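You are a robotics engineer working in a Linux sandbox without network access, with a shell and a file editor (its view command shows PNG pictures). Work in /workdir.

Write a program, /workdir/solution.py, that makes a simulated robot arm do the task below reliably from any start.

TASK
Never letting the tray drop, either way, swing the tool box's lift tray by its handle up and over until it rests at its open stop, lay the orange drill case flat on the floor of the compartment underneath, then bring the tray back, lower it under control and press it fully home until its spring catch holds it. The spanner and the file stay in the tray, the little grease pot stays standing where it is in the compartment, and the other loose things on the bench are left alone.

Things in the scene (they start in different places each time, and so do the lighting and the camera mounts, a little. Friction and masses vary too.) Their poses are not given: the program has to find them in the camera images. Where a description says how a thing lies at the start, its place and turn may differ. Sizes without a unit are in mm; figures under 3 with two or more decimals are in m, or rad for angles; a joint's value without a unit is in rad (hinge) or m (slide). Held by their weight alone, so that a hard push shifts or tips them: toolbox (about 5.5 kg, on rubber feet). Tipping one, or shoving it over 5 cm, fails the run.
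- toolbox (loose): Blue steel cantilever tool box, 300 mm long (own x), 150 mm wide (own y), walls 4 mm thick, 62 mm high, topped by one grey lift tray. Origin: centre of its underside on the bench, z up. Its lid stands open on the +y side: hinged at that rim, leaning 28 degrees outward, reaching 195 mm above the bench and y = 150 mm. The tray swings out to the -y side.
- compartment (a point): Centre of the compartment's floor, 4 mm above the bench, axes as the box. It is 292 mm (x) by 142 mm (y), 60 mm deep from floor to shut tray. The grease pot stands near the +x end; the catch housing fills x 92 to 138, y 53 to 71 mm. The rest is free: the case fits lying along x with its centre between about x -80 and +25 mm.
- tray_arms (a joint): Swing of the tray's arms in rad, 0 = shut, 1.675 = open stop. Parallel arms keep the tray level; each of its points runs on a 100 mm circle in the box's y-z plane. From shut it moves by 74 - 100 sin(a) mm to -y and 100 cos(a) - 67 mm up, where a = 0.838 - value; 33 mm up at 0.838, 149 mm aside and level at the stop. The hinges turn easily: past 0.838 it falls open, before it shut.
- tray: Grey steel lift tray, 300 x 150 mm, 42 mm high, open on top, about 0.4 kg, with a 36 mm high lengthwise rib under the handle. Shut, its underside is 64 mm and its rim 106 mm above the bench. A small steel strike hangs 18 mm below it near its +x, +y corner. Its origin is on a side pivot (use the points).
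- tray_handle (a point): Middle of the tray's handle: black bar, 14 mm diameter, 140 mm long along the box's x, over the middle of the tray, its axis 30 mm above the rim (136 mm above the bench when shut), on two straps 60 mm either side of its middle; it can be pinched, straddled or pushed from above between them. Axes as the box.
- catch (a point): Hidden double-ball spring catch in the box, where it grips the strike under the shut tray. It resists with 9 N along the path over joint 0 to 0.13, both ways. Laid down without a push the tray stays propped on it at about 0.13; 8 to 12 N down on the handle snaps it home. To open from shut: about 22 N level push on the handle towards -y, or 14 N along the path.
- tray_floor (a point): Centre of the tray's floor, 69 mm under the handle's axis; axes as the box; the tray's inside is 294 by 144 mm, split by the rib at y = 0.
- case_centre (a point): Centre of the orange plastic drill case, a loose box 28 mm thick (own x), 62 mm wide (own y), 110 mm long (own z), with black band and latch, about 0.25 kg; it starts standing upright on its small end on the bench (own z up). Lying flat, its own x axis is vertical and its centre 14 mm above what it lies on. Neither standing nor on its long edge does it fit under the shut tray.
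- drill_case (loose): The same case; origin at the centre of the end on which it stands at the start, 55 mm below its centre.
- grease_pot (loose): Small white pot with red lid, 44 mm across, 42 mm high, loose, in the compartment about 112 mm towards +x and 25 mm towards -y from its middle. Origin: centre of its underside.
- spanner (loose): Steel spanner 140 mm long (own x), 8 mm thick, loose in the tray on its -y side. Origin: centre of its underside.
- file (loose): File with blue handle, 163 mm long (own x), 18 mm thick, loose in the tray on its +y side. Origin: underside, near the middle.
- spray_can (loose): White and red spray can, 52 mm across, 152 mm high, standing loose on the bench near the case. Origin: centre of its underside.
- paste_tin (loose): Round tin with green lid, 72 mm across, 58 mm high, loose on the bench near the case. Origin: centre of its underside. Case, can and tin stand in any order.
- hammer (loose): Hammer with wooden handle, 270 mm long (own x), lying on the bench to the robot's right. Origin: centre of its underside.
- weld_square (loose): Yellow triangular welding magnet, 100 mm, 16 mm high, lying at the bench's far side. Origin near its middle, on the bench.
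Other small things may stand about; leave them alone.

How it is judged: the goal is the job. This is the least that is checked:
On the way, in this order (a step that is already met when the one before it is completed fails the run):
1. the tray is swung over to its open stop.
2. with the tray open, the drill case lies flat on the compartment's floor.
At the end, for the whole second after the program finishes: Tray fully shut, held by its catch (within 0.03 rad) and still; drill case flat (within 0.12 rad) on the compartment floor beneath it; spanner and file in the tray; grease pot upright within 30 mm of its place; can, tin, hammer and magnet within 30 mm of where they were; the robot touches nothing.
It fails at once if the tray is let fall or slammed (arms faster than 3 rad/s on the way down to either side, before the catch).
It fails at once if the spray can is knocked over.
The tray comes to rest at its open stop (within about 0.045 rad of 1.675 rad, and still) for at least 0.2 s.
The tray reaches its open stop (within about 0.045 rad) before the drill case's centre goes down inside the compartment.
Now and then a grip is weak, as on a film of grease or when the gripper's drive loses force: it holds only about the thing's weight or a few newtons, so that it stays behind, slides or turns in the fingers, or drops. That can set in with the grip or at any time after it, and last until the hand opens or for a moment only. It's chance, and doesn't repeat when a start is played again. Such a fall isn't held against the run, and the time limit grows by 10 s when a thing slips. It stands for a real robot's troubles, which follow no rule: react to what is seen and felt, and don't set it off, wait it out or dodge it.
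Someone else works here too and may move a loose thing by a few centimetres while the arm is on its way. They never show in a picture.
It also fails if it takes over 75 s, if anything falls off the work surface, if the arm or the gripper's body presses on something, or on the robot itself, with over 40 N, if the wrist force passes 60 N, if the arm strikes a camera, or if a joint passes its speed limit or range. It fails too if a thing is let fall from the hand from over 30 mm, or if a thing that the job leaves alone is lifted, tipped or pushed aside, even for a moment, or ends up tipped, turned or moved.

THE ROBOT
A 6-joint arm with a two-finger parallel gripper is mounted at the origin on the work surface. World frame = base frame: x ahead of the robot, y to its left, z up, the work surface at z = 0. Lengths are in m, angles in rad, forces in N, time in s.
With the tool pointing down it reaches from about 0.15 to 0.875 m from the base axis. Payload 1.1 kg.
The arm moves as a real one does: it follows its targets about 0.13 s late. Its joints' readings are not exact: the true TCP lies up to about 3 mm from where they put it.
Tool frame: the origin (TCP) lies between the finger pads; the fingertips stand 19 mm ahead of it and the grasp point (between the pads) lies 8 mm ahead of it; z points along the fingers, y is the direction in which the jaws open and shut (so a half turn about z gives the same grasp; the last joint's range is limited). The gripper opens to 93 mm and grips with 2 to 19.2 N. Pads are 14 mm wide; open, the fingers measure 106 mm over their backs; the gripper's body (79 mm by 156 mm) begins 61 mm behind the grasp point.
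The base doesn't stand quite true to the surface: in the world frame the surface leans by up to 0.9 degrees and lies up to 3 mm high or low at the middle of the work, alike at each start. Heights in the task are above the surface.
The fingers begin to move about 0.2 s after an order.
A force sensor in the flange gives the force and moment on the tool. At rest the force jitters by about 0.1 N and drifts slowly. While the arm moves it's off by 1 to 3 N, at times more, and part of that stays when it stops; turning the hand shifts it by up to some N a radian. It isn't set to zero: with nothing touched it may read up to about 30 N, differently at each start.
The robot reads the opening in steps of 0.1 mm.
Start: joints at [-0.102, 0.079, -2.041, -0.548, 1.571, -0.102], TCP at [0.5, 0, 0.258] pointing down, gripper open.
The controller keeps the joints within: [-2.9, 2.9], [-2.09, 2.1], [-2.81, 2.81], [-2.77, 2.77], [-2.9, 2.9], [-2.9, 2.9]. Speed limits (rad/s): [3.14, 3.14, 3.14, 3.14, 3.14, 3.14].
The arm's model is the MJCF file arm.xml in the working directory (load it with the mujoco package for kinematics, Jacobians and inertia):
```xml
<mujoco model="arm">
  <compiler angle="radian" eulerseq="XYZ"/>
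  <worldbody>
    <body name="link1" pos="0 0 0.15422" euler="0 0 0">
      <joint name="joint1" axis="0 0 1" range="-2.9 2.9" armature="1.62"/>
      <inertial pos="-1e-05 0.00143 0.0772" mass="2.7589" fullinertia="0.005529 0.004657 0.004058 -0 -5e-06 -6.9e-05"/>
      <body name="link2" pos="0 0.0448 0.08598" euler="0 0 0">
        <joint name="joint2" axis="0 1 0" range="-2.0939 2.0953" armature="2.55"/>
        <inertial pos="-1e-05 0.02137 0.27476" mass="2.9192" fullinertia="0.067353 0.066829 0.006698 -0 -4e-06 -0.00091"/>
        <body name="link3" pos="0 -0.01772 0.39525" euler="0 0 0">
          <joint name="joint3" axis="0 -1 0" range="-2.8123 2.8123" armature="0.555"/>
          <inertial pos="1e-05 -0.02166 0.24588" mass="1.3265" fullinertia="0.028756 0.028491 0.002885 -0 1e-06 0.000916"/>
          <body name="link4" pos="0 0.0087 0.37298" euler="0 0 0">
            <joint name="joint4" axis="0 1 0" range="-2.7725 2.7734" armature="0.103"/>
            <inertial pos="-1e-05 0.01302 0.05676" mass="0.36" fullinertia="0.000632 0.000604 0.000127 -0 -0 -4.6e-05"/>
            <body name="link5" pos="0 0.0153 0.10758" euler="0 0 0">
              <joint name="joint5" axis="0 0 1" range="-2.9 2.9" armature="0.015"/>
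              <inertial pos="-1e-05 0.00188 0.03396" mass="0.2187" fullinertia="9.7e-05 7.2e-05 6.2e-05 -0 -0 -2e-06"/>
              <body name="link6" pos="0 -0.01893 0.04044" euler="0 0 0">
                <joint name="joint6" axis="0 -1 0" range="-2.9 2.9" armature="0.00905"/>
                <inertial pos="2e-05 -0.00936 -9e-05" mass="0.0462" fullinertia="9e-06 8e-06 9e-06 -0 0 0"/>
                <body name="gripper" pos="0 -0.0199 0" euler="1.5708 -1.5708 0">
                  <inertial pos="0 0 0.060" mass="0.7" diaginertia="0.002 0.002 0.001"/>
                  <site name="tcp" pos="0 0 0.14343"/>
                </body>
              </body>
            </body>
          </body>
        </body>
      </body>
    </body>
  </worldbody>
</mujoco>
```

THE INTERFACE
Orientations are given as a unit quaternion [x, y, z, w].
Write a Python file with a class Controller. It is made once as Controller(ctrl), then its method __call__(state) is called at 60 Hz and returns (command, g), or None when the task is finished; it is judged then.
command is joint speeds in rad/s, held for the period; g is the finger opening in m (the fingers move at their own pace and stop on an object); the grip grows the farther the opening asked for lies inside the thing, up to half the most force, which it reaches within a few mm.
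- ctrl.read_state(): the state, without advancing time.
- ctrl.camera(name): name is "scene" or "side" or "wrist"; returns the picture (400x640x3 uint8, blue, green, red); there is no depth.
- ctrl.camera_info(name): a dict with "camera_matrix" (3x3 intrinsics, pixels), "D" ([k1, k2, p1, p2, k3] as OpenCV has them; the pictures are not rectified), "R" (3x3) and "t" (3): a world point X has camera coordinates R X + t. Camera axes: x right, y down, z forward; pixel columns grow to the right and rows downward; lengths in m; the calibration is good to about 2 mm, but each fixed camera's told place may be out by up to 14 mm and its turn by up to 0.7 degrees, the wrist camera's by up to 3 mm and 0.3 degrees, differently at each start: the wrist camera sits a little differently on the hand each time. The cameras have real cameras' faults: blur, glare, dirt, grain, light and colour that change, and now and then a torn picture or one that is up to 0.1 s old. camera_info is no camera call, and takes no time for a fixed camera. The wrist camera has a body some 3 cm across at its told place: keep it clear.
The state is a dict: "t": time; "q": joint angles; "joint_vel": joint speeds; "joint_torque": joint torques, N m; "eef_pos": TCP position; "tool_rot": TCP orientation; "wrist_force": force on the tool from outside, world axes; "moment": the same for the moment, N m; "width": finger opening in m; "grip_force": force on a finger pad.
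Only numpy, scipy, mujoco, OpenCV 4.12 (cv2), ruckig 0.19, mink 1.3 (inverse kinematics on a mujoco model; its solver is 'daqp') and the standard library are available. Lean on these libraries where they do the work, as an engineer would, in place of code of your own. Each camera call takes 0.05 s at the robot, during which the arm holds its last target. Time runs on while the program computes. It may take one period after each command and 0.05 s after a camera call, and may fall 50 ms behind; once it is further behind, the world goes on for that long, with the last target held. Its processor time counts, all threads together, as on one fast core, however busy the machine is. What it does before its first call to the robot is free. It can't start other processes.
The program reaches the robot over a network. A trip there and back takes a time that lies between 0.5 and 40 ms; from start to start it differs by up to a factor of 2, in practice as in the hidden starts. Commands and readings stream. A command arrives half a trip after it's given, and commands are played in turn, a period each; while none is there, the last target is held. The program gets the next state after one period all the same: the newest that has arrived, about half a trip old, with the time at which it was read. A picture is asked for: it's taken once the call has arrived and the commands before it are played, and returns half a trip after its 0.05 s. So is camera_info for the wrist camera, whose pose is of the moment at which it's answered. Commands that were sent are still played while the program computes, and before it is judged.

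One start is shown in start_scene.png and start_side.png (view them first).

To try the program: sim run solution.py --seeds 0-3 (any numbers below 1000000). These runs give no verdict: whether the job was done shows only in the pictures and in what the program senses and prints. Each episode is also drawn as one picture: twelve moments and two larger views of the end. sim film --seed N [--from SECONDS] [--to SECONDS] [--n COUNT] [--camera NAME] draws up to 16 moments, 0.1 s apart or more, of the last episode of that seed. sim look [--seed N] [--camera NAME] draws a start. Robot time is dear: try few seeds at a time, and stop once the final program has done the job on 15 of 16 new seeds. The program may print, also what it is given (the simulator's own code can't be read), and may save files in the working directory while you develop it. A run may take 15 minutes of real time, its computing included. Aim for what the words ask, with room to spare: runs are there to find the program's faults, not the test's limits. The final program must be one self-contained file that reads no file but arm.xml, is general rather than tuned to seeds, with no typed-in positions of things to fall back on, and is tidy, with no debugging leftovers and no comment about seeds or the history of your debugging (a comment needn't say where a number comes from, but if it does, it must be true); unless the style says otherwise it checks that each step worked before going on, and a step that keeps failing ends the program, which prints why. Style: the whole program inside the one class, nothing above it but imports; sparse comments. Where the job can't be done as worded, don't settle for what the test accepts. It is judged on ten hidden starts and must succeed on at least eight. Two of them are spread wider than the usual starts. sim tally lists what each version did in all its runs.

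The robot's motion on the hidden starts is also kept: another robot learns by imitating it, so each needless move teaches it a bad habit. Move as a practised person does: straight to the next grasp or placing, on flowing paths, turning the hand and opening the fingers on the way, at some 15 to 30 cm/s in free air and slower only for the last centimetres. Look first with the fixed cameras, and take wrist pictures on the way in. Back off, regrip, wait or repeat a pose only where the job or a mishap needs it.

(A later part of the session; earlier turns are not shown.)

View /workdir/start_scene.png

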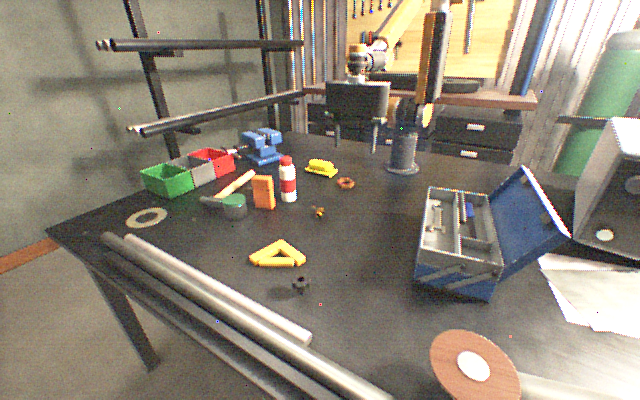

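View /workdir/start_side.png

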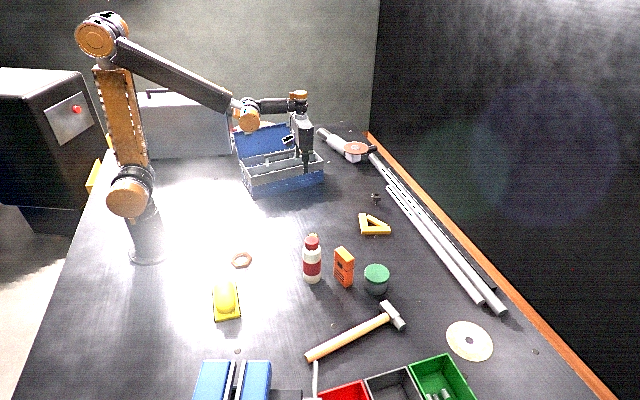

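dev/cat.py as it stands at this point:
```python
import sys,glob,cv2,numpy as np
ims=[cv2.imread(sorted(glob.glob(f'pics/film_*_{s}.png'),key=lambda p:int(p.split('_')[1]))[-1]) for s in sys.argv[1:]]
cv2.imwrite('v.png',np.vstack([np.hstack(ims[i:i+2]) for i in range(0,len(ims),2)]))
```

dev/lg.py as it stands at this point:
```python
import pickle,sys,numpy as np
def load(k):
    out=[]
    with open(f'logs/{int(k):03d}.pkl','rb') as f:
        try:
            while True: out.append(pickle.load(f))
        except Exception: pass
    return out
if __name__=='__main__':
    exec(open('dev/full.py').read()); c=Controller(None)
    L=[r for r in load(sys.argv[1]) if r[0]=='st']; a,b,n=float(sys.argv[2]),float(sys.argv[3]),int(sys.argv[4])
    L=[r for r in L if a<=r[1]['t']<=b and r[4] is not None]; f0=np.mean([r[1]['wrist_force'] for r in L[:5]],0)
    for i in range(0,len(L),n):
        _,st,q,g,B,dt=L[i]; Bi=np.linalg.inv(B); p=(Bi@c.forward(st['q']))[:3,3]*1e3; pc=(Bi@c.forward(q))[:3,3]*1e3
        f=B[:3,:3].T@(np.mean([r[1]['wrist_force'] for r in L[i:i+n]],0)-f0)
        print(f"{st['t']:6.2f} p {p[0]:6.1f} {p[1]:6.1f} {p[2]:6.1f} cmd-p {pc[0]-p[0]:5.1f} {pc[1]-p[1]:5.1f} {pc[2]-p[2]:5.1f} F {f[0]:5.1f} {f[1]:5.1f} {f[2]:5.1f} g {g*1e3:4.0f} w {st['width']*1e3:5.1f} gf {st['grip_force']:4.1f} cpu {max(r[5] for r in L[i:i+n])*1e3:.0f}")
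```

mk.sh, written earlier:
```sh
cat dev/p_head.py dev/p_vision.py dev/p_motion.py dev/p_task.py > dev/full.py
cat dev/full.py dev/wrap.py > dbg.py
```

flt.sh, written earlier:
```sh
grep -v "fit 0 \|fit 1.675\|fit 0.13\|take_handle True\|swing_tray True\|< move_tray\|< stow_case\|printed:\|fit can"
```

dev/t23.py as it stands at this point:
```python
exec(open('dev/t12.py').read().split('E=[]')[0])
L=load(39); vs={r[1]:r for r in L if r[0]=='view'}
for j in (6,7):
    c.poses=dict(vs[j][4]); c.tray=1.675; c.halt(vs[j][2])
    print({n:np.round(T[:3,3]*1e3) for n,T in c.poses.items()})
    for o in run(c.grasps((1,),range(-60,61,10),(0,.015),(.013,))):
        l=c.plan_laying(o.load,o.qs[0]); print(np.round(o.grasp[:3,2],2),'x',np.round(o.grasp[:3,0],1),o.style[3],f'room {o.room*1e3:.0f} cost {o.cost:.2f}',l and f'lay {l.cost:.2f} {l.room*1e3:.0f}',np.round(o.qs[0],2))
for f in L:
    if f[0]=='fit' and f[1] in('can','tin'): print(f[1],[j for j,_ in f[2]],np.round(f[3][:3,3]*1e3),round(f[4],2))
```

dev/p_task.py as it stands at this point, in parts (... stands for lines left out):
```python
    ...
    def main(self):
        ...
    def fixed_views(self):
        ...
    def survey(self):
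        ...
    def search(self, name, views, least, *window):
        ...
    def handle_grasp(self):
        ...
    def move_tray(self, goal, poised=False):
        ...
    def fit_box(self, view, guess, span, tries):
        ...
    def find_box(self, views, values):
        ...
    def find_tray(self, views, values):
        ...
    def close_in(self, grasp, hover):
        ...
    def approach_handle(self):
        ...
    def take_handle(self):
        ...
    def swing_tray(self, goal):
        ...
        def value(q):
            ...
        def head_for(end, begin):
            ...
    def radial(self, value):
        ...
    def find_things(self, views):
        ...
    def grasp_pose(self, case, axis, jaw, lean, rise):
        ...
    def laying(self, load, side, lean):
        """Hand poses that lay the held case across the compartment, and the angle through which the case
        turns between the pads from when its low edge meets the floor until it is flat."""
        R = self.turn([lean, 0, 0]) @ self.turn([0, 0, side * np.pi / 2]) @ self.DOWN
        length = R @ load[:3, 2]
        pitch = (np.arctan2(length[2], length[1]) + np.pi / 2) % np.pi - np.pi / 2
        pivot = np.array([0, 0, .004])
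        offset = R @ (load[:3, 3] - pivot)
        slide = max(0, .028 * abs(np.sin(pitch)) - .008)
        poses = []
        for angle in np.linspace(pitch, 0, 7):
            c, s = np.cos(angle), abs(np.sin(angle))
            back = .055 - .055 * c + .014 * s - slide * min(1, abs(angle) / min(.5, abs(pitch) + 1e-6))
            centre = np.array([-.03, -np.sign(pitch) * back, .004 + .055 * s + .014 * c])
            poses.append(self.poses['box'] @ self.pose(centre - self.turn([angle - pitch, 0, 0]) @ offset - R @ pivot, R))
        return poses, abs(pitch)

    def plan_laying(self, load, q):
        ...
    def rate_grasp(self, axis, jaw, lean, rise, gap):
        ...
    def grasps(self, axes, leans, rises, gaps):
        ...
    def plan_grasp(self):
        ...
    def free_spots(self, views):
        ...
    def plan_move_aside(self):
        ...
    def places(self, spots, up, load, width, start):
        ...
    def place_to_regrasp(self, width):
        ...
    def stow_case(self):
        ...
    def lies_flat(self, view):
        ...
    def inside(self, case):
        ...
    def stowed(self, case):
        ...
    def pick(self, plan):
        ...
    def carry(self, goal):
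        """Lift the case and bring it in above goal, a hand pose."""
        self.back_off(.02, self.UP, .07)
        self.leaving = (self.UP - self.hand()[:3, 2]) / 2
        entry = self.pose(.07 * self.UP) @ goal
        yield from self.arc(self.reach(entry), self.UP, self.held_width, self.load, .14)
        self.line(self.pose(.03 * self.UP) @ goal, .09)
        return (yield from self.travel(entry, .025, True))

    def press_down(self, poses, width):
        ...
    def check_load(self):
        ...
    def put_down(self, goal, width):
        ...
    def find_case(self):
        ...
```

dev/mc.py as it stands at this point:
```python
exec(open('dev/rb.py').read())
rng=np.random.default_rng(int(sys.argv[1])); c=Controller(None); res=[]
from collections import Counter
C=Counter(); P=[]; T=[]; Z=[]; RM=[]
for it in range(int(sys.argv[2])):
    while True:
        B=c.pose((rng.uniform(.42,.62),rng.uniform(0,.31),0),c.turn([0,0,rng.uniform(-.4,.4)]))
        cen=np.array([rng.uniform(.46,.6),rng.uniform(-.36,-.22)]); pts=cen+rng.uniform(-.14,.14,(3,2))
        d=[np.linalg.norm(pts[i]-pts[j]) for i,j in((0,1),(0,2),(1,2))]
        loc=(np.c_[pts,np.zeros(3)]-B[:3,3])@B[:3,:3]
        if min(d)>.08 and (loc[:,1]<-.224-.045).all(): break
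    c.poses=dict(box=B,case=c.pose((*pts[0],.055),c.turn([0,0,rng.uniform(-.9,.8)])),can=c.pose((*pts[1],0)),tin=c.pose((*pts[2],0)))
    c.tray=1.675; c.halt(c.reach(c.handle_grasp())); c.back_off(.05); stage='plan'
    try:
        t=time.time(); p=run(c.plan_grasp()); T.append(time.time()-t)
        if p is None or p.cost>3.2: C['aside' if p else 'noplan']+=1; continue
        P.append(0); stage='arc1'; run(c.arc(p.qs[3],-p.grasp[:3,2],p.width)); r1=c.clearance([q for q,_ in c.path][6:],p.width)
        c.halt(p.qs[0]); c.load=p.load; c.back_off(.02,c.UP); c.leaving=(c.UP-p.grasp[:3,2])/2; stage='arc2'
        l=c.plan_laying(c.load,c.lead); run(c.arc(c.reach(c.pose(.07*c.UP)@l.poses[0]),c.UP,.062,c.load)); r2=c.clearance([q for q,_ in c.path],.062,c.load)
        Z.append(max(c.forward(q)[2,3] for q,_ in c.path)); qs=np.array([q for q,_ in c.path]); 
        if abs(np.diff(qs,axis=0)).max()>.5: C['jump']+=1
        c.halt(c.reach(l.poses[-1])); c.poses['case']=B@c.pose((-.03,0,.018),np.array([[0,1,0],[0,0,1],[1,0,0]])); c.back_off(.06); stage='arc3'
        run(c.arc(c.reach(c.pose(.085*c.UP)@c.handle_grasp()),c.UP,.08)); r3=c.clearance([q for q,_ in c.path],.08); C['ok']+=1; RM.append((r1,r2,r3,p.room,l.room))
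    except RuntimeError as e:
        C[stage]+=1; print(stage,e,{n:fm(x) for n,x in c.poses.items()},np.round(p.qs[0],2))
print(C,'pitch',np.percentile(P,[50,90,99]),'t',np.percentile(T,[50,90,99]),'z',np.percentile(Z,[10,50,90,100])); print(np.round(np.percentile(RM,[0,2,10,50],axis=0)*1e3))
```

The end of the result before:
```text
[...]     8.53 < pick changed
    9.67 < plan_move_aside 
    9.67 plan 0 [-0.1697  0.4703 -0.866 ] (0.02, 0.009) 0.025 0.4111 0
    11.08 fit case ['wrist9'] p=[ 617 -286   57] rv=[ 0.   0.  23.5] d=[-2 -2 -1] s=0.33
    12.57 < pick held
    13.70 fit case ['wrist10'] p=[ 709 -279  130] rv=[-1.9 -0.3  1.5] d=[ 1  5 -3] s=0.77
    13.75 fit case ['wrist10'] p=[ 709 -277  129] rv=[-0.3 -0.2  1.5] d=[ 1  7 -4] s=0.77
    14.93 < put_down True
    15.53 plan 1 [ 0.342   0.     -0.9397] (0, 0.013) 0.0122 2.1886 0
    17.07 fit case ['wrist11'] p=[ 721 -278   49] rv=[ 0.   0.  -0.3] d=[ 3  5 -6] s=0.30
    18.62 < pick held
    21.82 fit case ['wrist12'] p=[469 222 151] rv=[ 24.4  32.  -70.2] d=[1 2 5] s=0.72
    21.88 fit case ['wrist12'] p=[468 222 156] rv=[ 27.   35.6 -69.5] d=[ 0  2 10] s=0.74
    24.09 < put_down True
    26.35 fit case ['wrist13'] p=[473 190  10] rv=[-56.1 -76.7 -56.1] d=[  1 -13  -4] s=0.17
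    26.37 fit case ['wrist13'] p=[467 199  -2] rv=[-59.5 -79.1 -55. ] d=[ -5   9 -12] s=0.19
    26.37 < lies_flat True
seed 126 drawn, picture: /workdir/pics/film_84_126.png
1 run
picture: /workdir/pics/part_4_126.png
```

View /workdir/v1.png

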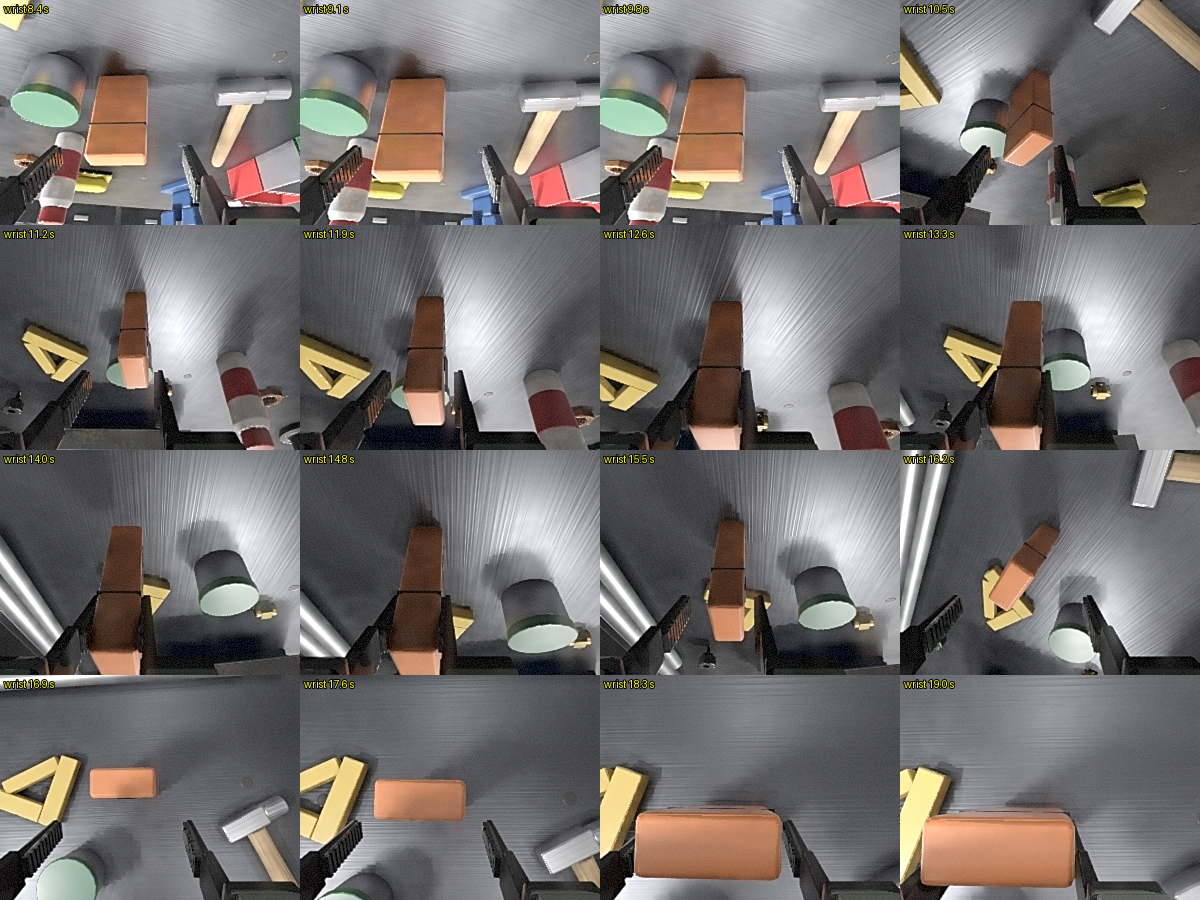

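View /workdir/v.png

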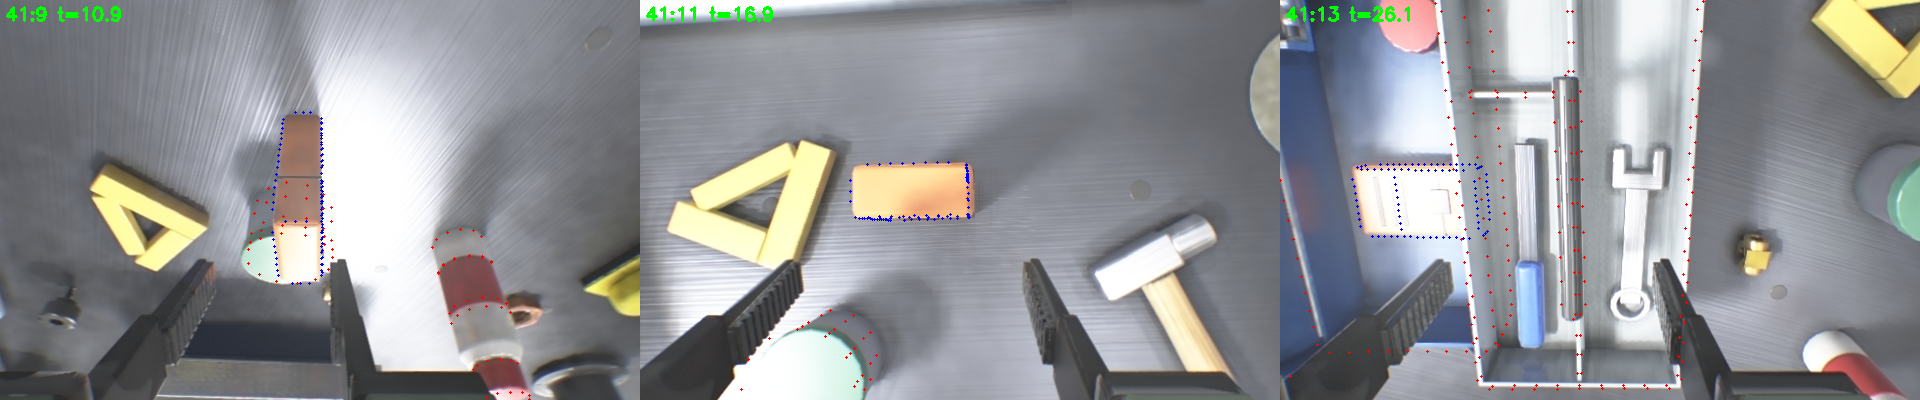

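```bash
cd /workdir && cp dev/full.py solution.py && md5sum solution.py && sim run solution.py --seeds 128-131 | grep -v drawn; python dev/cat.py 128 129; cp v.png v1.png; python dev/cat.py 130 131
```

View /workdir/v1.png

View /workdir/v.png

```text
9a927933750a070c1e4b202fa8a2105b  solution.py
seed 128: ran (23.31 s)
  peaks (forces smoothed over 0.04 s; joint_speed as a share of its limit): {'wrist_N': 21.82, 'joint_speed': 0.6}
seed 129: ran (25.61 s)
  peaks (forces smoothed over 0.04 s; joint_speed as a share of its limit): {'wrist_N': 18.98, 'joint_speed': 0.61}
seed 130: ran (22.03 s)
  peaks (forces smoothed over 0.04 s; joint_speed as a share of its limit): {'wrist_N': 20.24, 'joint_speed': 0.61}; upsets: ['drill_case was moved 34 mm at 4.3 s']
seed 131: ran (22.53 s)
  peaks (forces smoothed over 0.04 s; joint_speed as a share of its limit): {'wrist_N': 20.21, 'joint_speed': 0.61}
4 run
```

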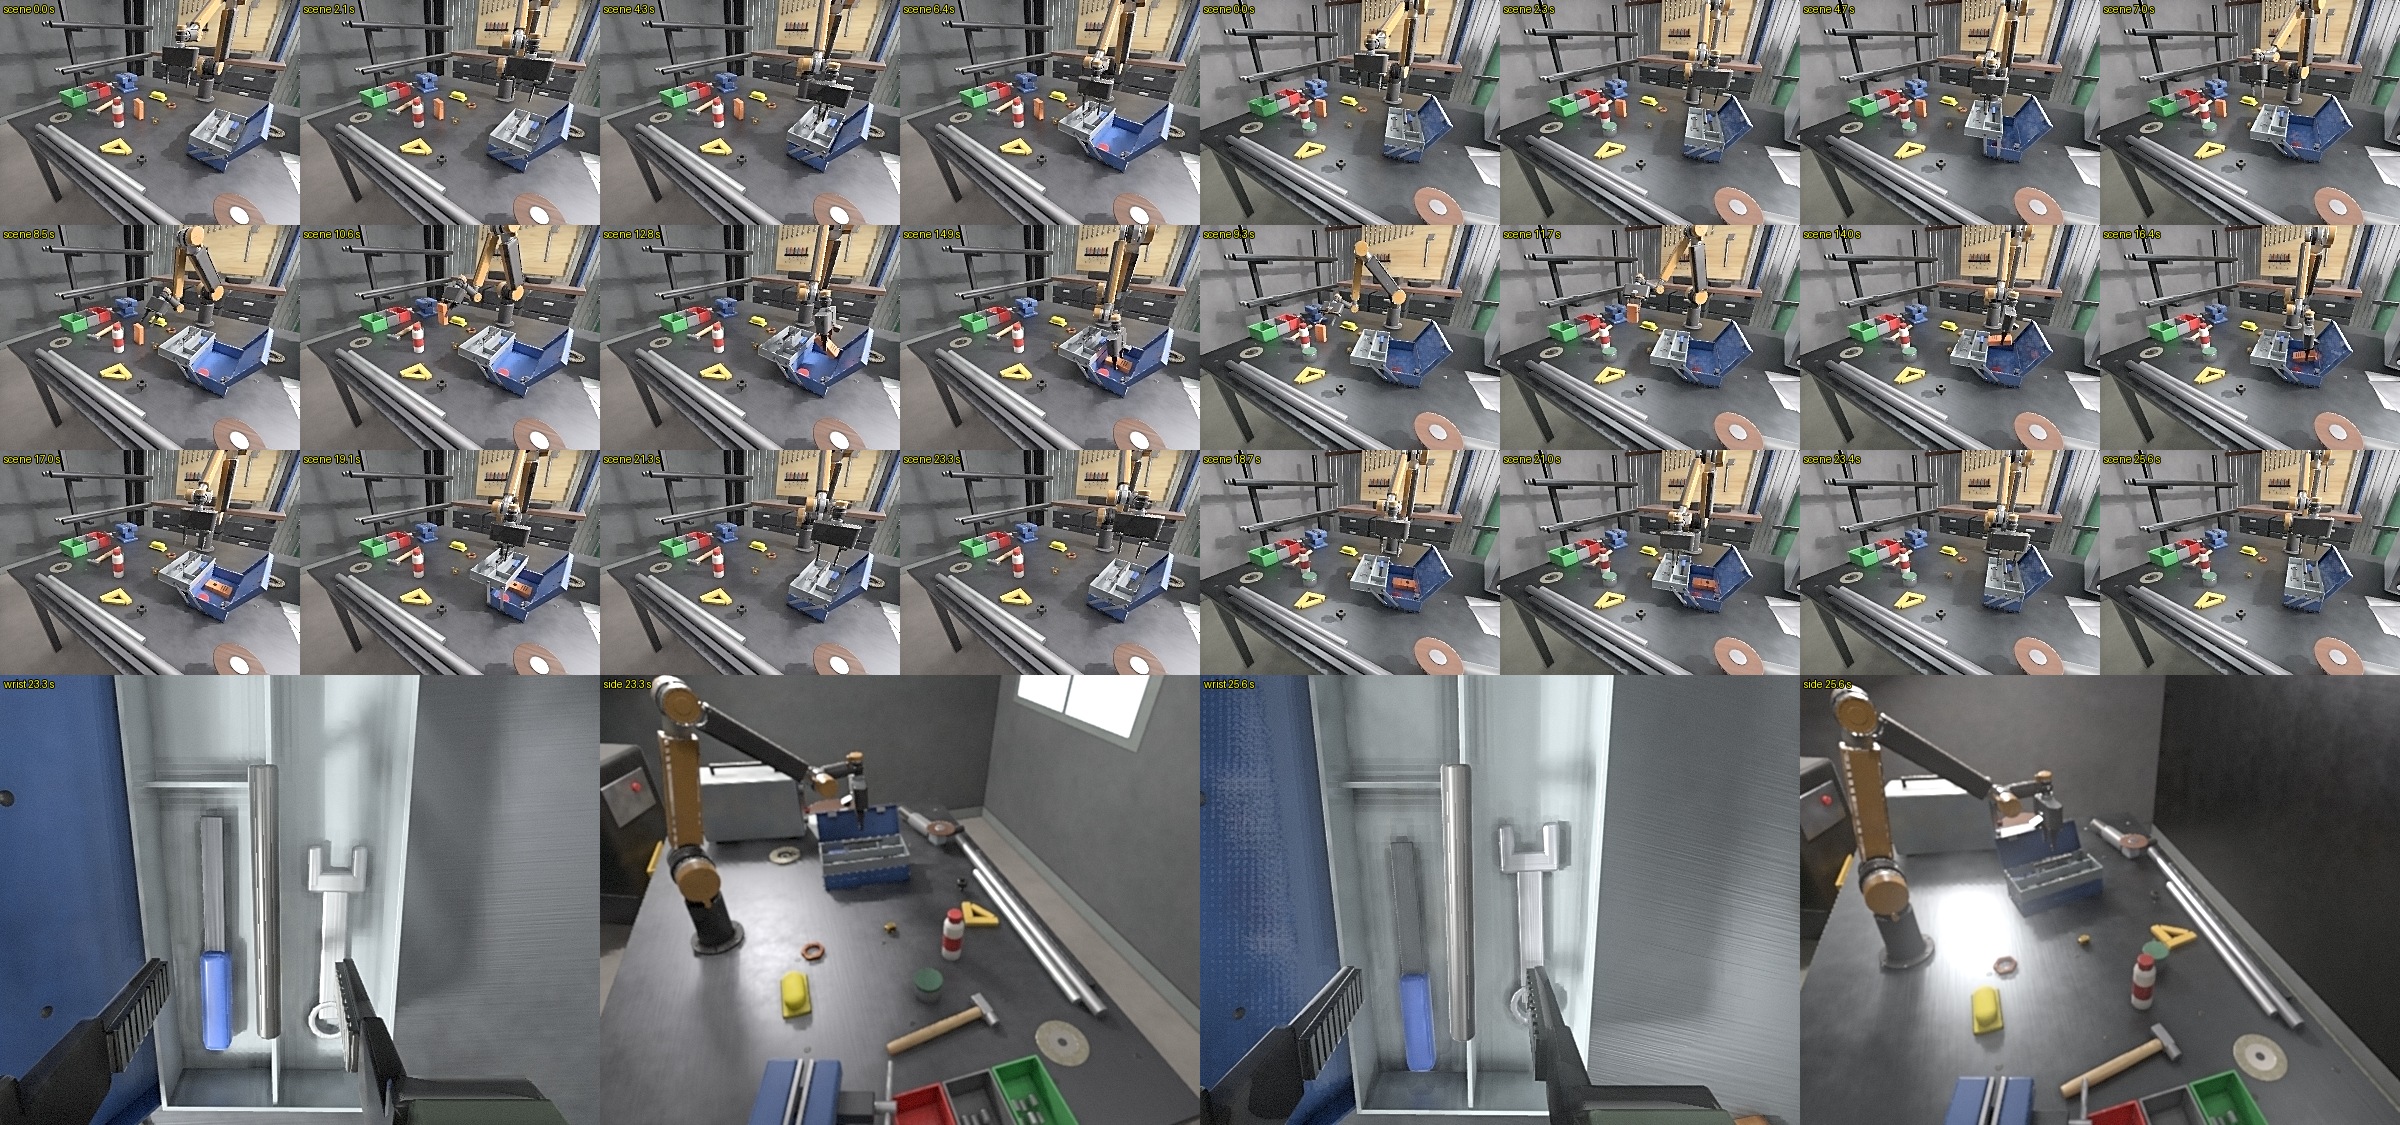

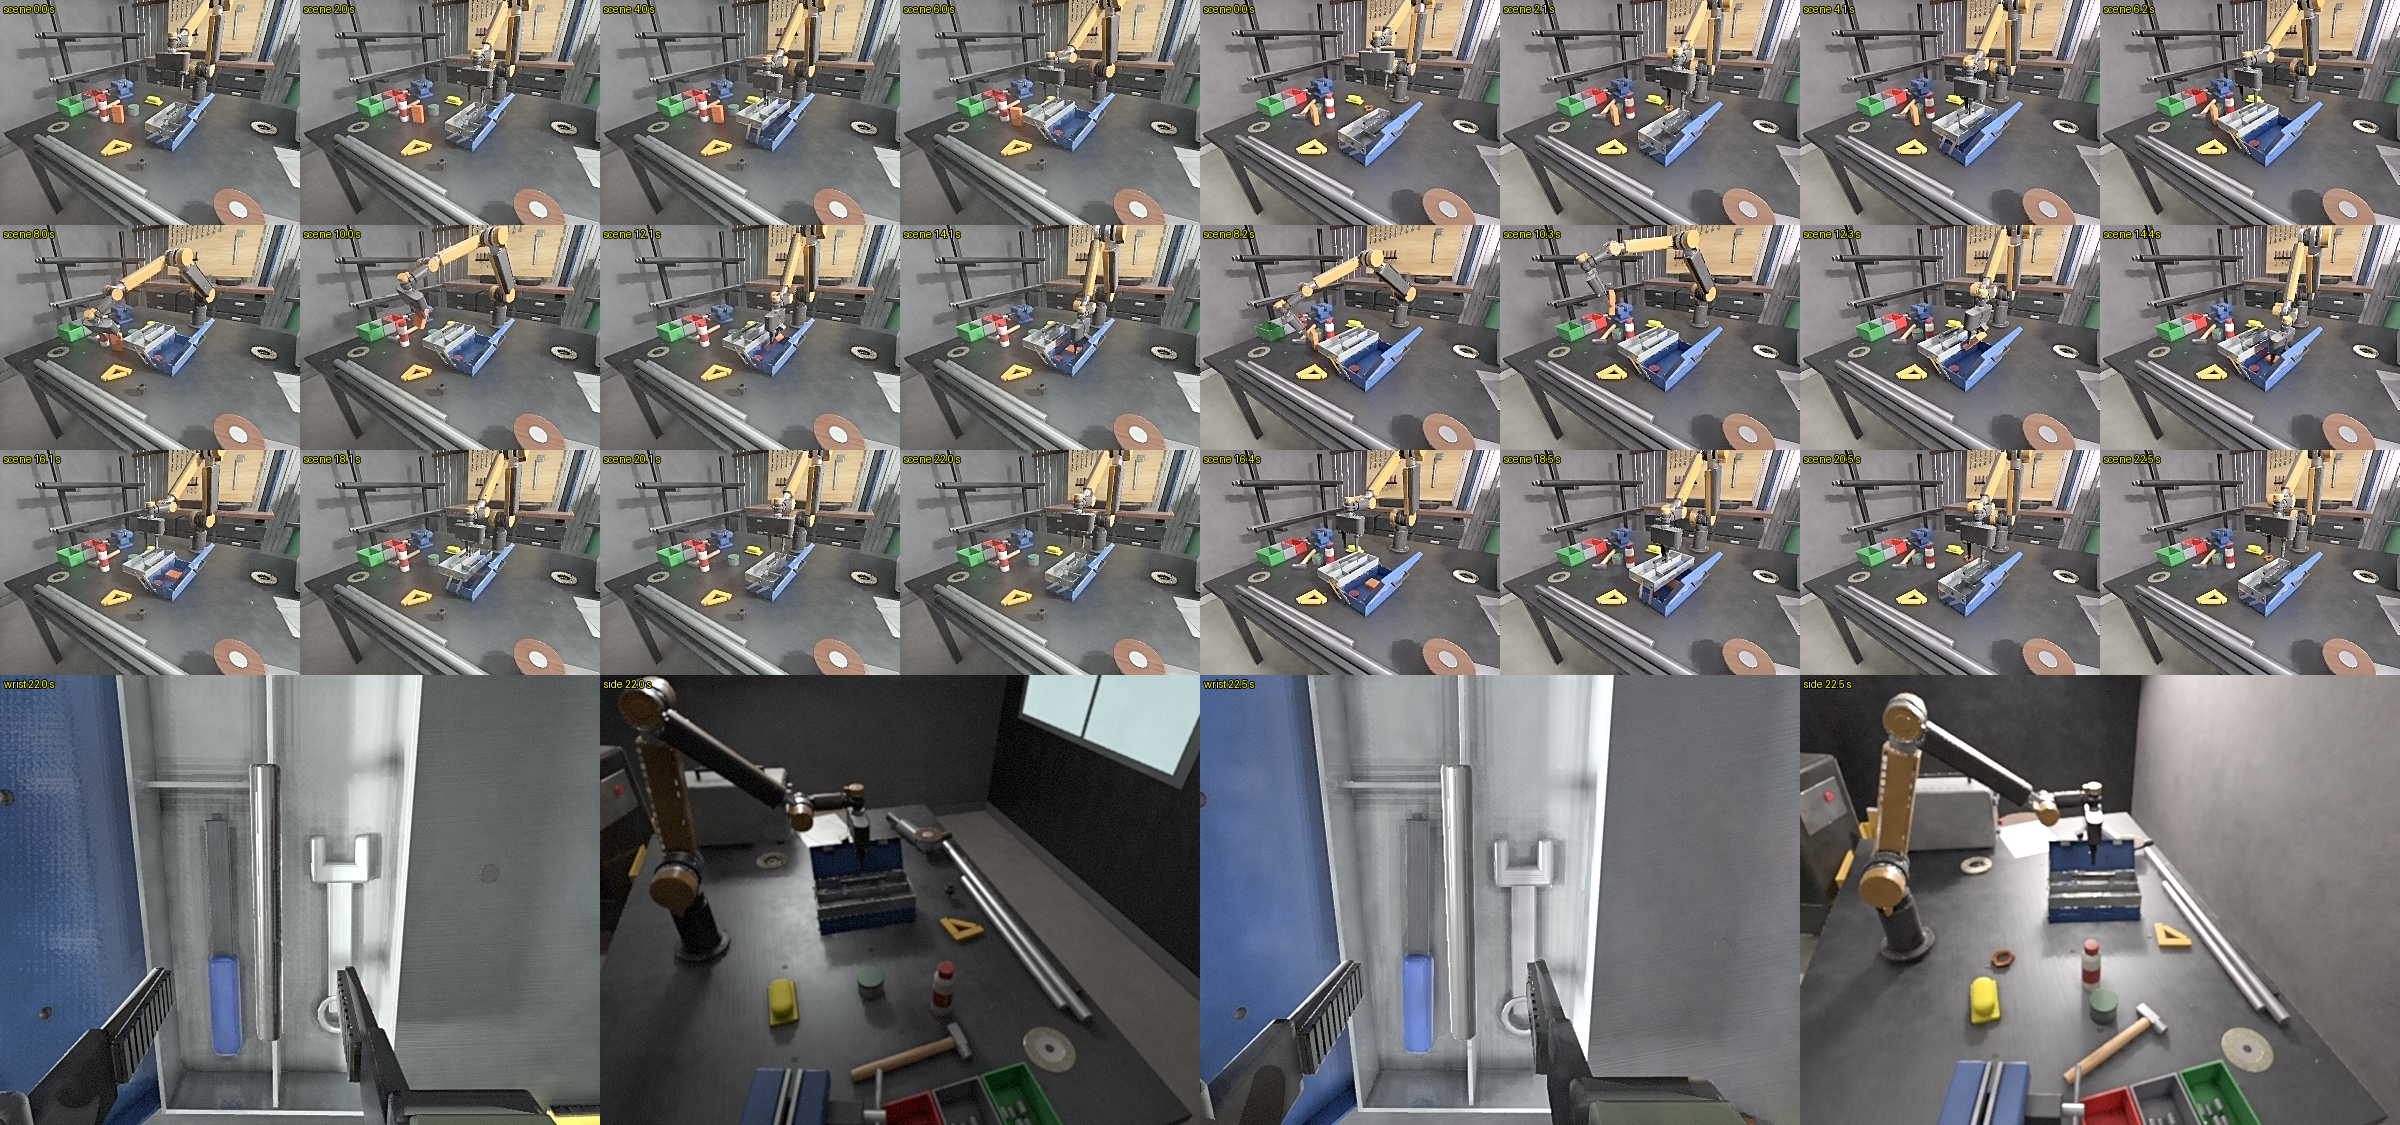

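```bash
cd /workdir && sim film --seed 129 --from 12.4 --to 17 --n 16 --camera wrist; cp $(ls -t pics/part* | head -1) v1.png
```

View /workdir/v1.png

```text
picture: /workdir/pics/part_5_129.png
```

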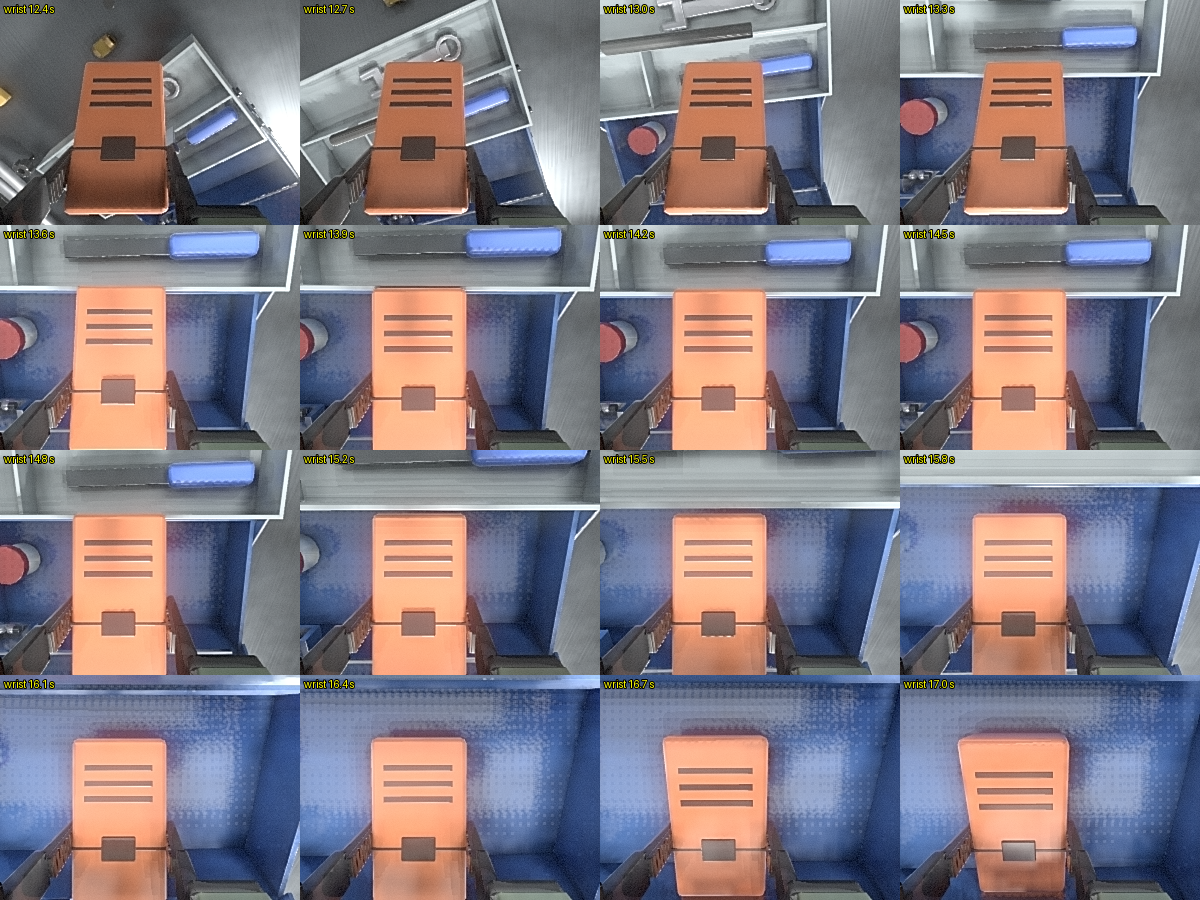

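```bash
cd /workdir && sim run dbg.py --seeds 129 > out.txt; sh dev/flt.sh < out.txt | head; cat > dev/t24.py <<'E'
exec(open('dev/t12.py').read().split('E=[]')[0])
import itertools
S=np.array(list(itertools.product((-1,1),repeat=3)))*c.CASE
for k in (27,29,30,31,32,35,36,37,38,42):
    L=load(k); vs={r[1]:r for r in L if r[0]=='view'}; ims={r[1]:r for r in L if r[0]=='im'}
    f=[f for f in L if f[0]=='fit' and f[1]=='case' and f[6][0]==.005][0]; j=f[2][0][0]; H=c.forward(vs[j][2]); ld=np.linalg.inv(H)@f[5]; seen=np.linalg.inv(H)@f[3]
    B=np.linalg.inv(vs[j][4]['box']); t0=ims[j][5]; out=[]
    for r in L:
        if r[0]=='st' and t0-.7<r[1]['t']<t0+1:
            T=B@c.forward(r[1]['q'])@ld; P=S@T[:3,:3].T+T[:3,3]; p=P[P[:,1].argmin()]; out.append((P[:,2].min(),p[1],P[:,1].max()))
    out=np.array(out)*1e3; z=out[:,0]
    print(k,'low end to',('tray' if T[1,2]*T[2,2]>0 else 'lid '),'ymin at z',{h:int(out[np.argmin(abs(z-h)),1]) for h in (120,105,90,70,50,20)},'seen-load',np.round((seen-ld)[:3,3]*1e3))
E
OPENBLAS_NUM_THREADS=1 python dev/t24.py
```

```text
seed 129: ran (24.54 s)
  peaks (forces smoothed over 0.04 s; joint_speed as a share of its limit): {'wrist_N': 19.84, 'joint_speed': 0.61}
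    LOG 42
    6.04 fit case ['scene4', 'side5'] p=[ 471 -332   55] rv=[ 0.   0.  10.7] d=[ 3 17  0] s=0.76
    6.19 plan 1 [ 0.7631  0.0668 -0.6428] (0, 0.013) 0.0238 1.3724 0
    9.01 fit case ['wrist6'] p=[ 489 -339   49] rv=[0.  0.  7.9] d=[18 -7 -6] s=0.42
    10.59 < pick held
    13.64 fit case ['wrist7'] p=[450 162 143] rv=[-48.9  38.5  94.5] d=[1 0 5] s=0.81
    13.68 fit case ['wrist7'] p=[449 163 148] rv=[-48.2  38.   94.7] d=[ 0  1 10] s=0.82
    16.19 < put_down True
27 low end to tray ymin at z {120: -72, 105: -67, 90: -64, 70: -63, 50: -63, 20: -62} seen-load [-2.  0. -5.]
29 low end to tray ymin at z {120: -70, 105: -65, 90: -63, 70: -62, 50: -62, 20: -62} seen-load [ 1. -0. -5.]
30 low end to tray ymin at z {120: -65, 105: -63, 90: -63, 70: -63, 50: -63, 20: -63} seen-load [ 0.  2. -1.]
31 low end to tray ymin at z {120: -69, 105: -65, 90: -63, 70: -62, 50: -62, 20: -62} seen-load [0. 2. 2.]
32 low end to lid  ymin at z {120: -37, 105: -33, 90: -31, 70: -29, 50: -29, 20: -29} seen-load [-5. -3. -3.]
35 low end to tray ymin at z {120: -71, 105: -67, 90: -64, 70: -63, 50: -63, 20: -62} seen-load [-3.  0.  4.]
36 low end to tray ymin at z {120: -71, 105: -65, 90: -63, 70: -62, 50: -62, 20: -62} seen-load [0. 2. 5.]
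37 low end to tray ymin at z {120: -71, 105: -67, 90: -64, 70: -63, 50: -63, 20: -62} seen-load [-1.  1. -0.]
38 low end to tray ymin at z {120: -70, 105: -66, 90: -64, 70: -63, 50: -63, 20: -63} seen-load [-2.  0.  5.]
42 low end to tray ymin at z {120: -71, 105: -66, 90: -63, 70: -63, 50: -62, 20: -63} seen-load [ 1. -1. -5.]
```

```bash
cd /workdir && python - <<'E'
def sub(path, a, b):
    s = open(path).read()
    assert s.count(a) == 1, (path, a, s.count(a))
    open(path, 'w').write(s.replace(a, b))
T='dev/p_task.py'
sub(T,'''        entry = self.pose(.07 * self.UP) @ goal
''','''        length, across = (goal @ self.load)[:3, 2], self.poses['box'][:3, 1]
        # A low end that points at the tray is kept further from it on the way in.
        aside = .012 * across * (length @ across * length[2] > .1)
        entry = self.pose(.07 * self.UP + aside) @ goal
''')
sub(T,"self.line(self.pose(.03 * self.UP) @ goal, .09)","self.line(self.pose(.03 * self.UP + aside / 2) @ goal, .09)")
sub(T,"slide = max(0, .028 * abs(np.sin(pitch)) - .008)","slide = max(0, .028 * abs(np.sin(pitch)) - .005)")
E
sh dev/mk.sh; sed -i 's/run(c.arc(c.reach(c.pose(.07\*c.UP)@l.poses\[0\]),c.UP,.062,c.load))/ln=(l.poses[0]@c.load)[:3,2]; run(c.arc(c.reach(c.pose(.07*c.UP+.012*B[:3,1]*(ln@B[:3,1]*ln[2]>.1))@l.poses[0]),c.UP,.062,c.load))/' dev/mc.py;  OPENBLAS_NUM_THREADS=1 python dev/mc.py 5 250 | tail -7; sim run dbg.py --seeds 129 > out.txt; sh dev/flt.sh < out.txt | head -12; sed -i 's/for k in (27.*/for k in (42,43):/' dev/t24.py; OPENBLAS_NUM_THREADS=1 python dev/t24.py; python dev/lg.py 43 13.0 16.2 6; python dev/lg.py 42 13.0 16.2 6
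```

```text
arc2 there is no clear path {'box': '(485 271 0 -17.5)', 'case': '(698 -359 55 2.4)', 'can': '(697 -279 0 0.0)', 'tin': '(528 -255 0 0.0)'} [-0.67  1.15 -1.48 -1.79  2.09 -0.5 ]
Counter({'ok': 239, 'aside': 7, 'noplan': 3, 'arc2': 1}) pitch [0. 0. 0.] t [0.06823194 0.33028805 0.56070172] z [0.22564889 0.23072989 0.25073577 0.32760169]
[[13. -0.  2. -1.  7.]
 [20.  6.  5.  3.  8.]
 [25. 11.  7.  7. 11.]
 [25. 20. 15. 20. 15.]]
seed 129: ran (24.57 s)
  peaks (forces smoothed over 0.04 s; joint_speed as a share of its limit): {'wrist_N': 19.91, 'joint_speed': 0.61}
    LOG 43
    6.01 fit case ['scene4', 'side5'] p=[ 471 -330   55] rv=[0. 0. 7.] d=[ 4 19  0] s=0.77
    6.19 plan 1 [ 0.7631  0.0668 -0.6428] (0, 0.013) 0.0238 1.3735 0
    9.01 fit case ['wrist6'] p=[ 486 -338   51] rv=[0.  0.  5.7] d=[15 -8 -4] s=0.42
    10.56 < pick held
    13.64 fit case ['wrist7'] p=[447 172 143] rv=[-44.   34.7  96.3] d=[ 2 -4  4] s=0.84
    13.68 fit case ['wrist7'] p=[447 173 143] rv=[-44.6  35.2  96.1] d=[ 1 -4  5] s=0.84
    16.21 < put_down True
    18.26 fit case ['wrist8'] p=[446 172  16] rv=[-59.7 -74.9 -59.7] d=[ 0 -1 -3] s=0.42
    18.27 fit case ['wrist8'] p=[446 172  16] rv=[-59.7 -74.9 -59.7] d=[0 0 0] s=0.42
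42 low end to tray ymin at z {120: -71, 105: -66, 90: -63, 70: -63, 50: -62, 20: -63} seen-load [ 1. -1. -5.]
43 low end to tray ymin at z {120: -56, 105: -51, 90: -48, 70: -48, 50: -51, 20: -57} seen-load [ 5. -1. -4.]
 13.01 p  -47.0  -74.3  222.1 cmd-p   8.6  37.2 -12.0 F   0.2   0.0  -0.2 g   42 w  61.9 gf  9.6 cpu 1
 13.11 p  -41.3  -48.9  215.7 cmd-p   6.9  30.3 -19.5 F  -1.0  -0.5   2.0 g   42 w  61.9 gf  9.6 cpu 1
 13.21 p  -36.9  -27.7  204.1 cmd-p   5.0  20.4 -24.7 F   0.2   0.5   2.3 g   42 w  61.9 gf  9.6 cpu 0
 13.31 p  -33.7  -12.7  188.6 cmd-p   3.2  11.3 -26.1 F   0.2   0.1   1.9 g   42 w  61.9 gf  9.6 cpu 1
 13.41 p  -30.9   -4.0  172.7 cmd-p   0.8   5.2 -25.4 F  -0.1  -1.9   1.0 g   42 w  61.9 gf  9.6 cpu 0
 13.51 p  -30.0    0.2  156.6 cmd-p   0.1   1.7 -22.4 F   0.2  -0.8   1.2 g   42 w  61.9 gf  9.6 cpu 21
 13.68 p  -30.2    1.9  136.8 cmd-p   0.3  -0.6 -13.2 F   0.7  -1.4   2.4 g   42 w  61.9 gf  9.6 cpu 24
 13.78 p  -28.8    1.9  130.1 cmd-p  -1.2  -1.9 -16.1 F   0.1  -0.8   1.6 g   42 w  61.9 gf  9.6 cpu 0
 13.88 p  -29.0    1.5  120.4 cmd-p  -0.9  -3.4 -16.5 F  -0.6  -1.4   1.8 g   42 w  61.9 gf  9.6 cpu 1
 13.97 p  -29.0    0.1  110.4 cmd-p  -0.9  -4.0 -16.6 F   0.7  -1.5   2.3 g   42 w  61.9 gf  9.6 cpu 0
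 14.07 p  -29.0   -1.8  100.2 cmd-p  -0.9  -3.9 -15.2 F   0.2  -2.1   2.0 g   42 w  61.9 gf  9.6 cpu 1
 14.18 p  -29.1   -3.8   90.7 cmd-p  -0.9  -3.5 -13.2 F   0.6  -1.4   2.4 g   42 w  61.9 gf  9.6 cpu 0
 14.28 p  -29.0   -5.7   82.4 cmd-p  -0.9  -2.8 -11.3 F   0.9  -1.4   1.8 g   42 w  61.9 gf  9.6 cpu 0
 14.38 p  -29.0   -7.4   75.1 cmd-p  -0.9  -1.4 -10.2 F   0.0  -1.8   1.7 g   42 w  61.9 gf  9.6 cpu 0
 14.47 p  -29.0   -8.3   68.7 cmd-p  -1.0   1.7  -9.2 F   0.6  -1.3   2.1 g   42 w  61.9 gf  9.6 cpu 0
 14.57 p  -29.0   -8.1   62.8 cmd-p  -1.0   4.9  -8.1 F   0.2  -1.8   1.8 g   42 w  61.9 gf  9.6 cpu 0
 14.68 p  -29.6   -5.5   57.3 cmd-p  -0.4   5.2  -7.5 F   0.7  -1.6   2.0 g   42 w  61.9 gf  9.6 cpu 0
 14.78 p  -30.0   -2.2   52.3 cmd-p  -0.0   3.6  -7.3 F   0.6  -1.0   2.4 g   42 w  61.9 gf  9.6 cpu 0
 14.88 p  -29.3    0.4   48.0 cmd-p  -0.7   2.2  -7.5 F  -0.1  -0.5   5.3 g   42 w  61.9 gf  9.6 cpu 0
 14.97 p  -28.4    2.1   44.0 cmd-p  -1.6   1.1  -7.7 F   0.2  -0.9   4.9 g   42 w  61.9 gf  9.6 cpu 0
 15.07 p  -28.8    3.0   39.2 cmd-p  -1.3   0.5  -6.6 F   0.4  -1.0   3.8 g   42 w  61.9 gf  9.6 cpu 0
 15.18 p  -29.1    3.4   35.0 cmd-p  -0.9   0.2  -4.9 F   0.2  -1.2   3.7 g   42 w  61.9 gf  9.6 cpu 0
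 15.28 p  -29.2    3.6   31.8 cmd-p  -0.8   0.1  -3.8 F   0.2  -0.6   4.2 g   42 w  61.9 gf  9.6 cpu 0
 15.38 p  -29.2    3.6   29.5 cmd-p  -0.8   0.0  -3.5 F   0.3  -0.9   4.4 g   42 w  61.9 gf  9.6 cpu 0
 15.47 p  -29.2    3.7   27.5 cmd-p  -0.9   0.0  -3.5 F   0.6  -0.6   3.7 g   42 w  61.9 gf  9.6 cpu 0
 15.57 p  -29.2    3.7   25.5 cmd-p  -0.9  -0.0  -3.5 F   0.5  -1.0   3.6 g   42 w  61.9 gf  9.6 cpu 0
 15.68 p  -29.2    3.7   23.5 cmd-p  -0.9  -0.0  -3.5 F   0.4  -0.9   3.8 g   42 w  61.9 gf  9.6 cpu 0
 15.78 p  -29.2    3.7   21.5 cmd-p  -0.8   0.0  -3.0 F   0.2  -0.6   3.7 g   42 w  61.9 gf  9.6 cpu 0
 15.88 p  -29.3    3.7   19.6 cmd-p  -0.8  -0.0  -1.8 F  -0.7  -1.2   5.6 g   42 w  61.9 gf  9.6 cpu 1
 15.97 p  -29.1    3.7   19.0 cmd-p  -0.1  -0.0   0.1 F  -3.9  -1.2   9.8 g   80 w  61.9 gf 14.3 cpu 0
 16.07 p  -29.1    3.7   19.0 cmd-p  -0.1  -0.0   0.1 F  -4.2  -1.3   9.7 g   80 w  61.9 gf 14.5 cpu 0
 16.18 p  -28.9    3.7   19.0 cmd-p  -0.3  -0.0   0.0 F  -1.8  -1.6   7.9 g   80 w  64.1 gf  1.7 cpu 0
 13.01 p  -46.5  -87.6  222.3 cmd-p   8.5  36.9 -12.4 F   0.2   0.0  -0.2 g   42 w  62.0 gf  9.6 cpu 0
 13.11 p  -40.8  -62.4  215.7 cmd-p   6.8  29.7 -20.0 F  -1.0  -0.5   2.0 g   42 w  62.0 gf  9.6 cpu 2
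 13.21 p  -36.5  -41.3  203.8 cmd-p   4.9  19.7 -25.1 F   0.2   0.5   2.2 g   42 w  62.0 gf  9.6 cpu 0
 13.31 p  -33.3  -26.8  188.3 cmd-p   2.8  10.7 -26.4 F   0.3   0.1   1.9 g   42 w  62.0 gf  9.6 cpu 0
 13.41 p  -30.6  -18.5  172.1 cmd-p   0.7   4.8 -25.5 F  -0.2  -2.0   0.9 g   42 w  62.0 gf  9.6 cpu 0
 13.51 p  -29.9  -14.6  155.9 cmd-p   0.0   1.8 -22.3 F   0.1  -0.9   1.2 g   42 w  62.0 gf  9.6 cpu 24
 13.68 p  -30.1  -12.8  136.3 cmd-p   0.2   0.3 -13.2 F   0.6  -1.4   2.3 g   42 w  62.0 gf  9.6 cpu 19
 13.78 p  -28.7  -12.5  129.7 cmd-p  -1.2   0.1 -16.2 F   0.1  -0.9   1.6 g   42 w  62.0 gf  9.6 cpu 1
 13.88 p  -28.8  -12.4  119.8 cmd-p  -1.1  -0.0 -16.7 F  -0.6  -1.5   1.8 g   42 w  62.0 gf  9.6 cpu 1
 13.97 p  -28.8  -12.4  109.7 cmd-p  -1.1  -0.0 -16.8 F   0.7  -1.6   2.3 g   42 w  62.0 gf  9.6 cpu 0
 14.07 p  -28.8  -12.4   99.3 cmd-p  -1.1  -0.0 -15.3 F   0.2  -2.2   2.0 g   42 w  62.0 gf  9.6 cpu 1
 14.18 p  -28.9  -12.5   89.6 cmd-p  -1.0  -0.0 -13.0 F   0.6  -1.5   2.4 g   42 w  62.0 gf  9.6 cpu 1
 14.28 p  -28.9  -12.5   81.3 cmd-p  -1.0   0.1 -11.1 F   0.9  -1.4   1.8 g   42 w  62.0 gf  9.6 cpu 1
 14.38 p  -28.9  -12.5   74.3 cmd-p  -1.0   0.7 -10.1 F   0.0  -1.8   1.7 g   42 w  62.0 gf  9.6 cpu 0
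 14.47 p  -29.0  -12.1   67.9 cmd-p  -1.0   2.9  -9.0 F   0.6  -1.4   2.1 g   42 w  62.0 gf  9.6 cpu 1
 14.57 p  -29.2  -10.3   62.0 cmd-p  -0.8   5.0  -7.7 F   0.1  -1.7   1.8 g   42 w  62.0 gf  9.6 cpu 0
 14.68 p  -29.9   -7.1   56.7 cmd-p  -0.1   4.8  -7.1 F   0.7  -1.6   2.0 g   42 w  62.0 gf  9.6 cpu 0
 14.78 p  -30.0   -3.6   52.0 cmd-p   0.0   3.6  -7.0 F   0.9  -1.1   1.8 g   42 w  62.0 gf  9.6 cpu 1
 14.88 p  -29.6   -0.9   47.6 cmd-p  -0.4   2.5  -7.0 F   0.2  -1.2   1.7 g   42 w  62.0 gf  9.6 cpu 0
 14.97 p  -29.3    1.0   43.2 cmd-p  -0.7   1.8  -6.8 F  -0.0  -1.1   4.0 g   42 w  62.0 gf  9.5 cpu 0
 15.07 p  -28.6    2.4   39.5 cmd-p  -1.4   1.0  -6.6 F   0.4  -1.1   4.0 g   42 w  61.9 gf  9.6 cpu 1
 15.18 p  -28.6    3.2   35.6 cmd-p  -1.4   0.4  -5.4 F   0.2  -1.2   3.9 g   42 w  61.9 gf  9.6 cpu 0
 15.28 p  -28.9    3.6   32.2 cmd-p  -1.1   0.1  -4.1 F   0.3  -0.6   4.1 g   42 w  61.9 gf  9.6 cpu 0
 15.38 p  -29.1    3.7   29.7 cmd-p  -0.9  -0.0  -3.6 F   0.4  -0.9   4.3 g   42 w  61.9 gf  9.6 cpu 1
 15.47 p  -29.1    3.7   27.7 cmd-p  -0.9  -0.0  -3.5 F   0.6  -0.7   3.6 g   42 w  61.9 gf  9.6 cpu 0
 15.57 p  -29.1    3.7   25.7 cmd-p  -0.9  -0.0  -3.5 F   0.5  -1.0   3.5 g   42 w  61.9 gf  9.6 cpu 1
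 15.68 p  -29.2    3.7   23.6 cmd-p  -0.9  -0.0  -3.5 F   0.4  -1.0   3.6 g   42 w  61.9 gf  9.6 cpu 1
 15.78 p  -29.2    3.7   21.6 cmd-p  -0.8   0.0  -3.0 F   0.2  -0.7   3.5 g   42 w  61.9 gf  9.6 cpu 1
 15.88 p  -29.3    3.7   19.8 cmd-p  -0.8  -0.0  -1.9 F   0.0  -1.2   4.4 g   42 w  61.9 gf  9.6 cpu 1
 15.97 p  -29.2    3.7   18.9 cmd-p  -0.1  -0.0   0.2 F  -2.7  -1.3   7.9 g   80 w  61.9 gf 13.1 cpu 0
 16.07 p  -29.1    3.7   18.9 cmd-p  -0.2  -0.0   0.2 F  -2.7  -1.4   7.6 g   80 w  61.9 gf 13.2 cpu 0
 16.18 p  -28.7    3.7   19.1 cmd-p  -0.6  -0.1   0.0 F  -0.3  -1.6   5.7 g   80 w  66.8 gf  0.6 cpu 7
```

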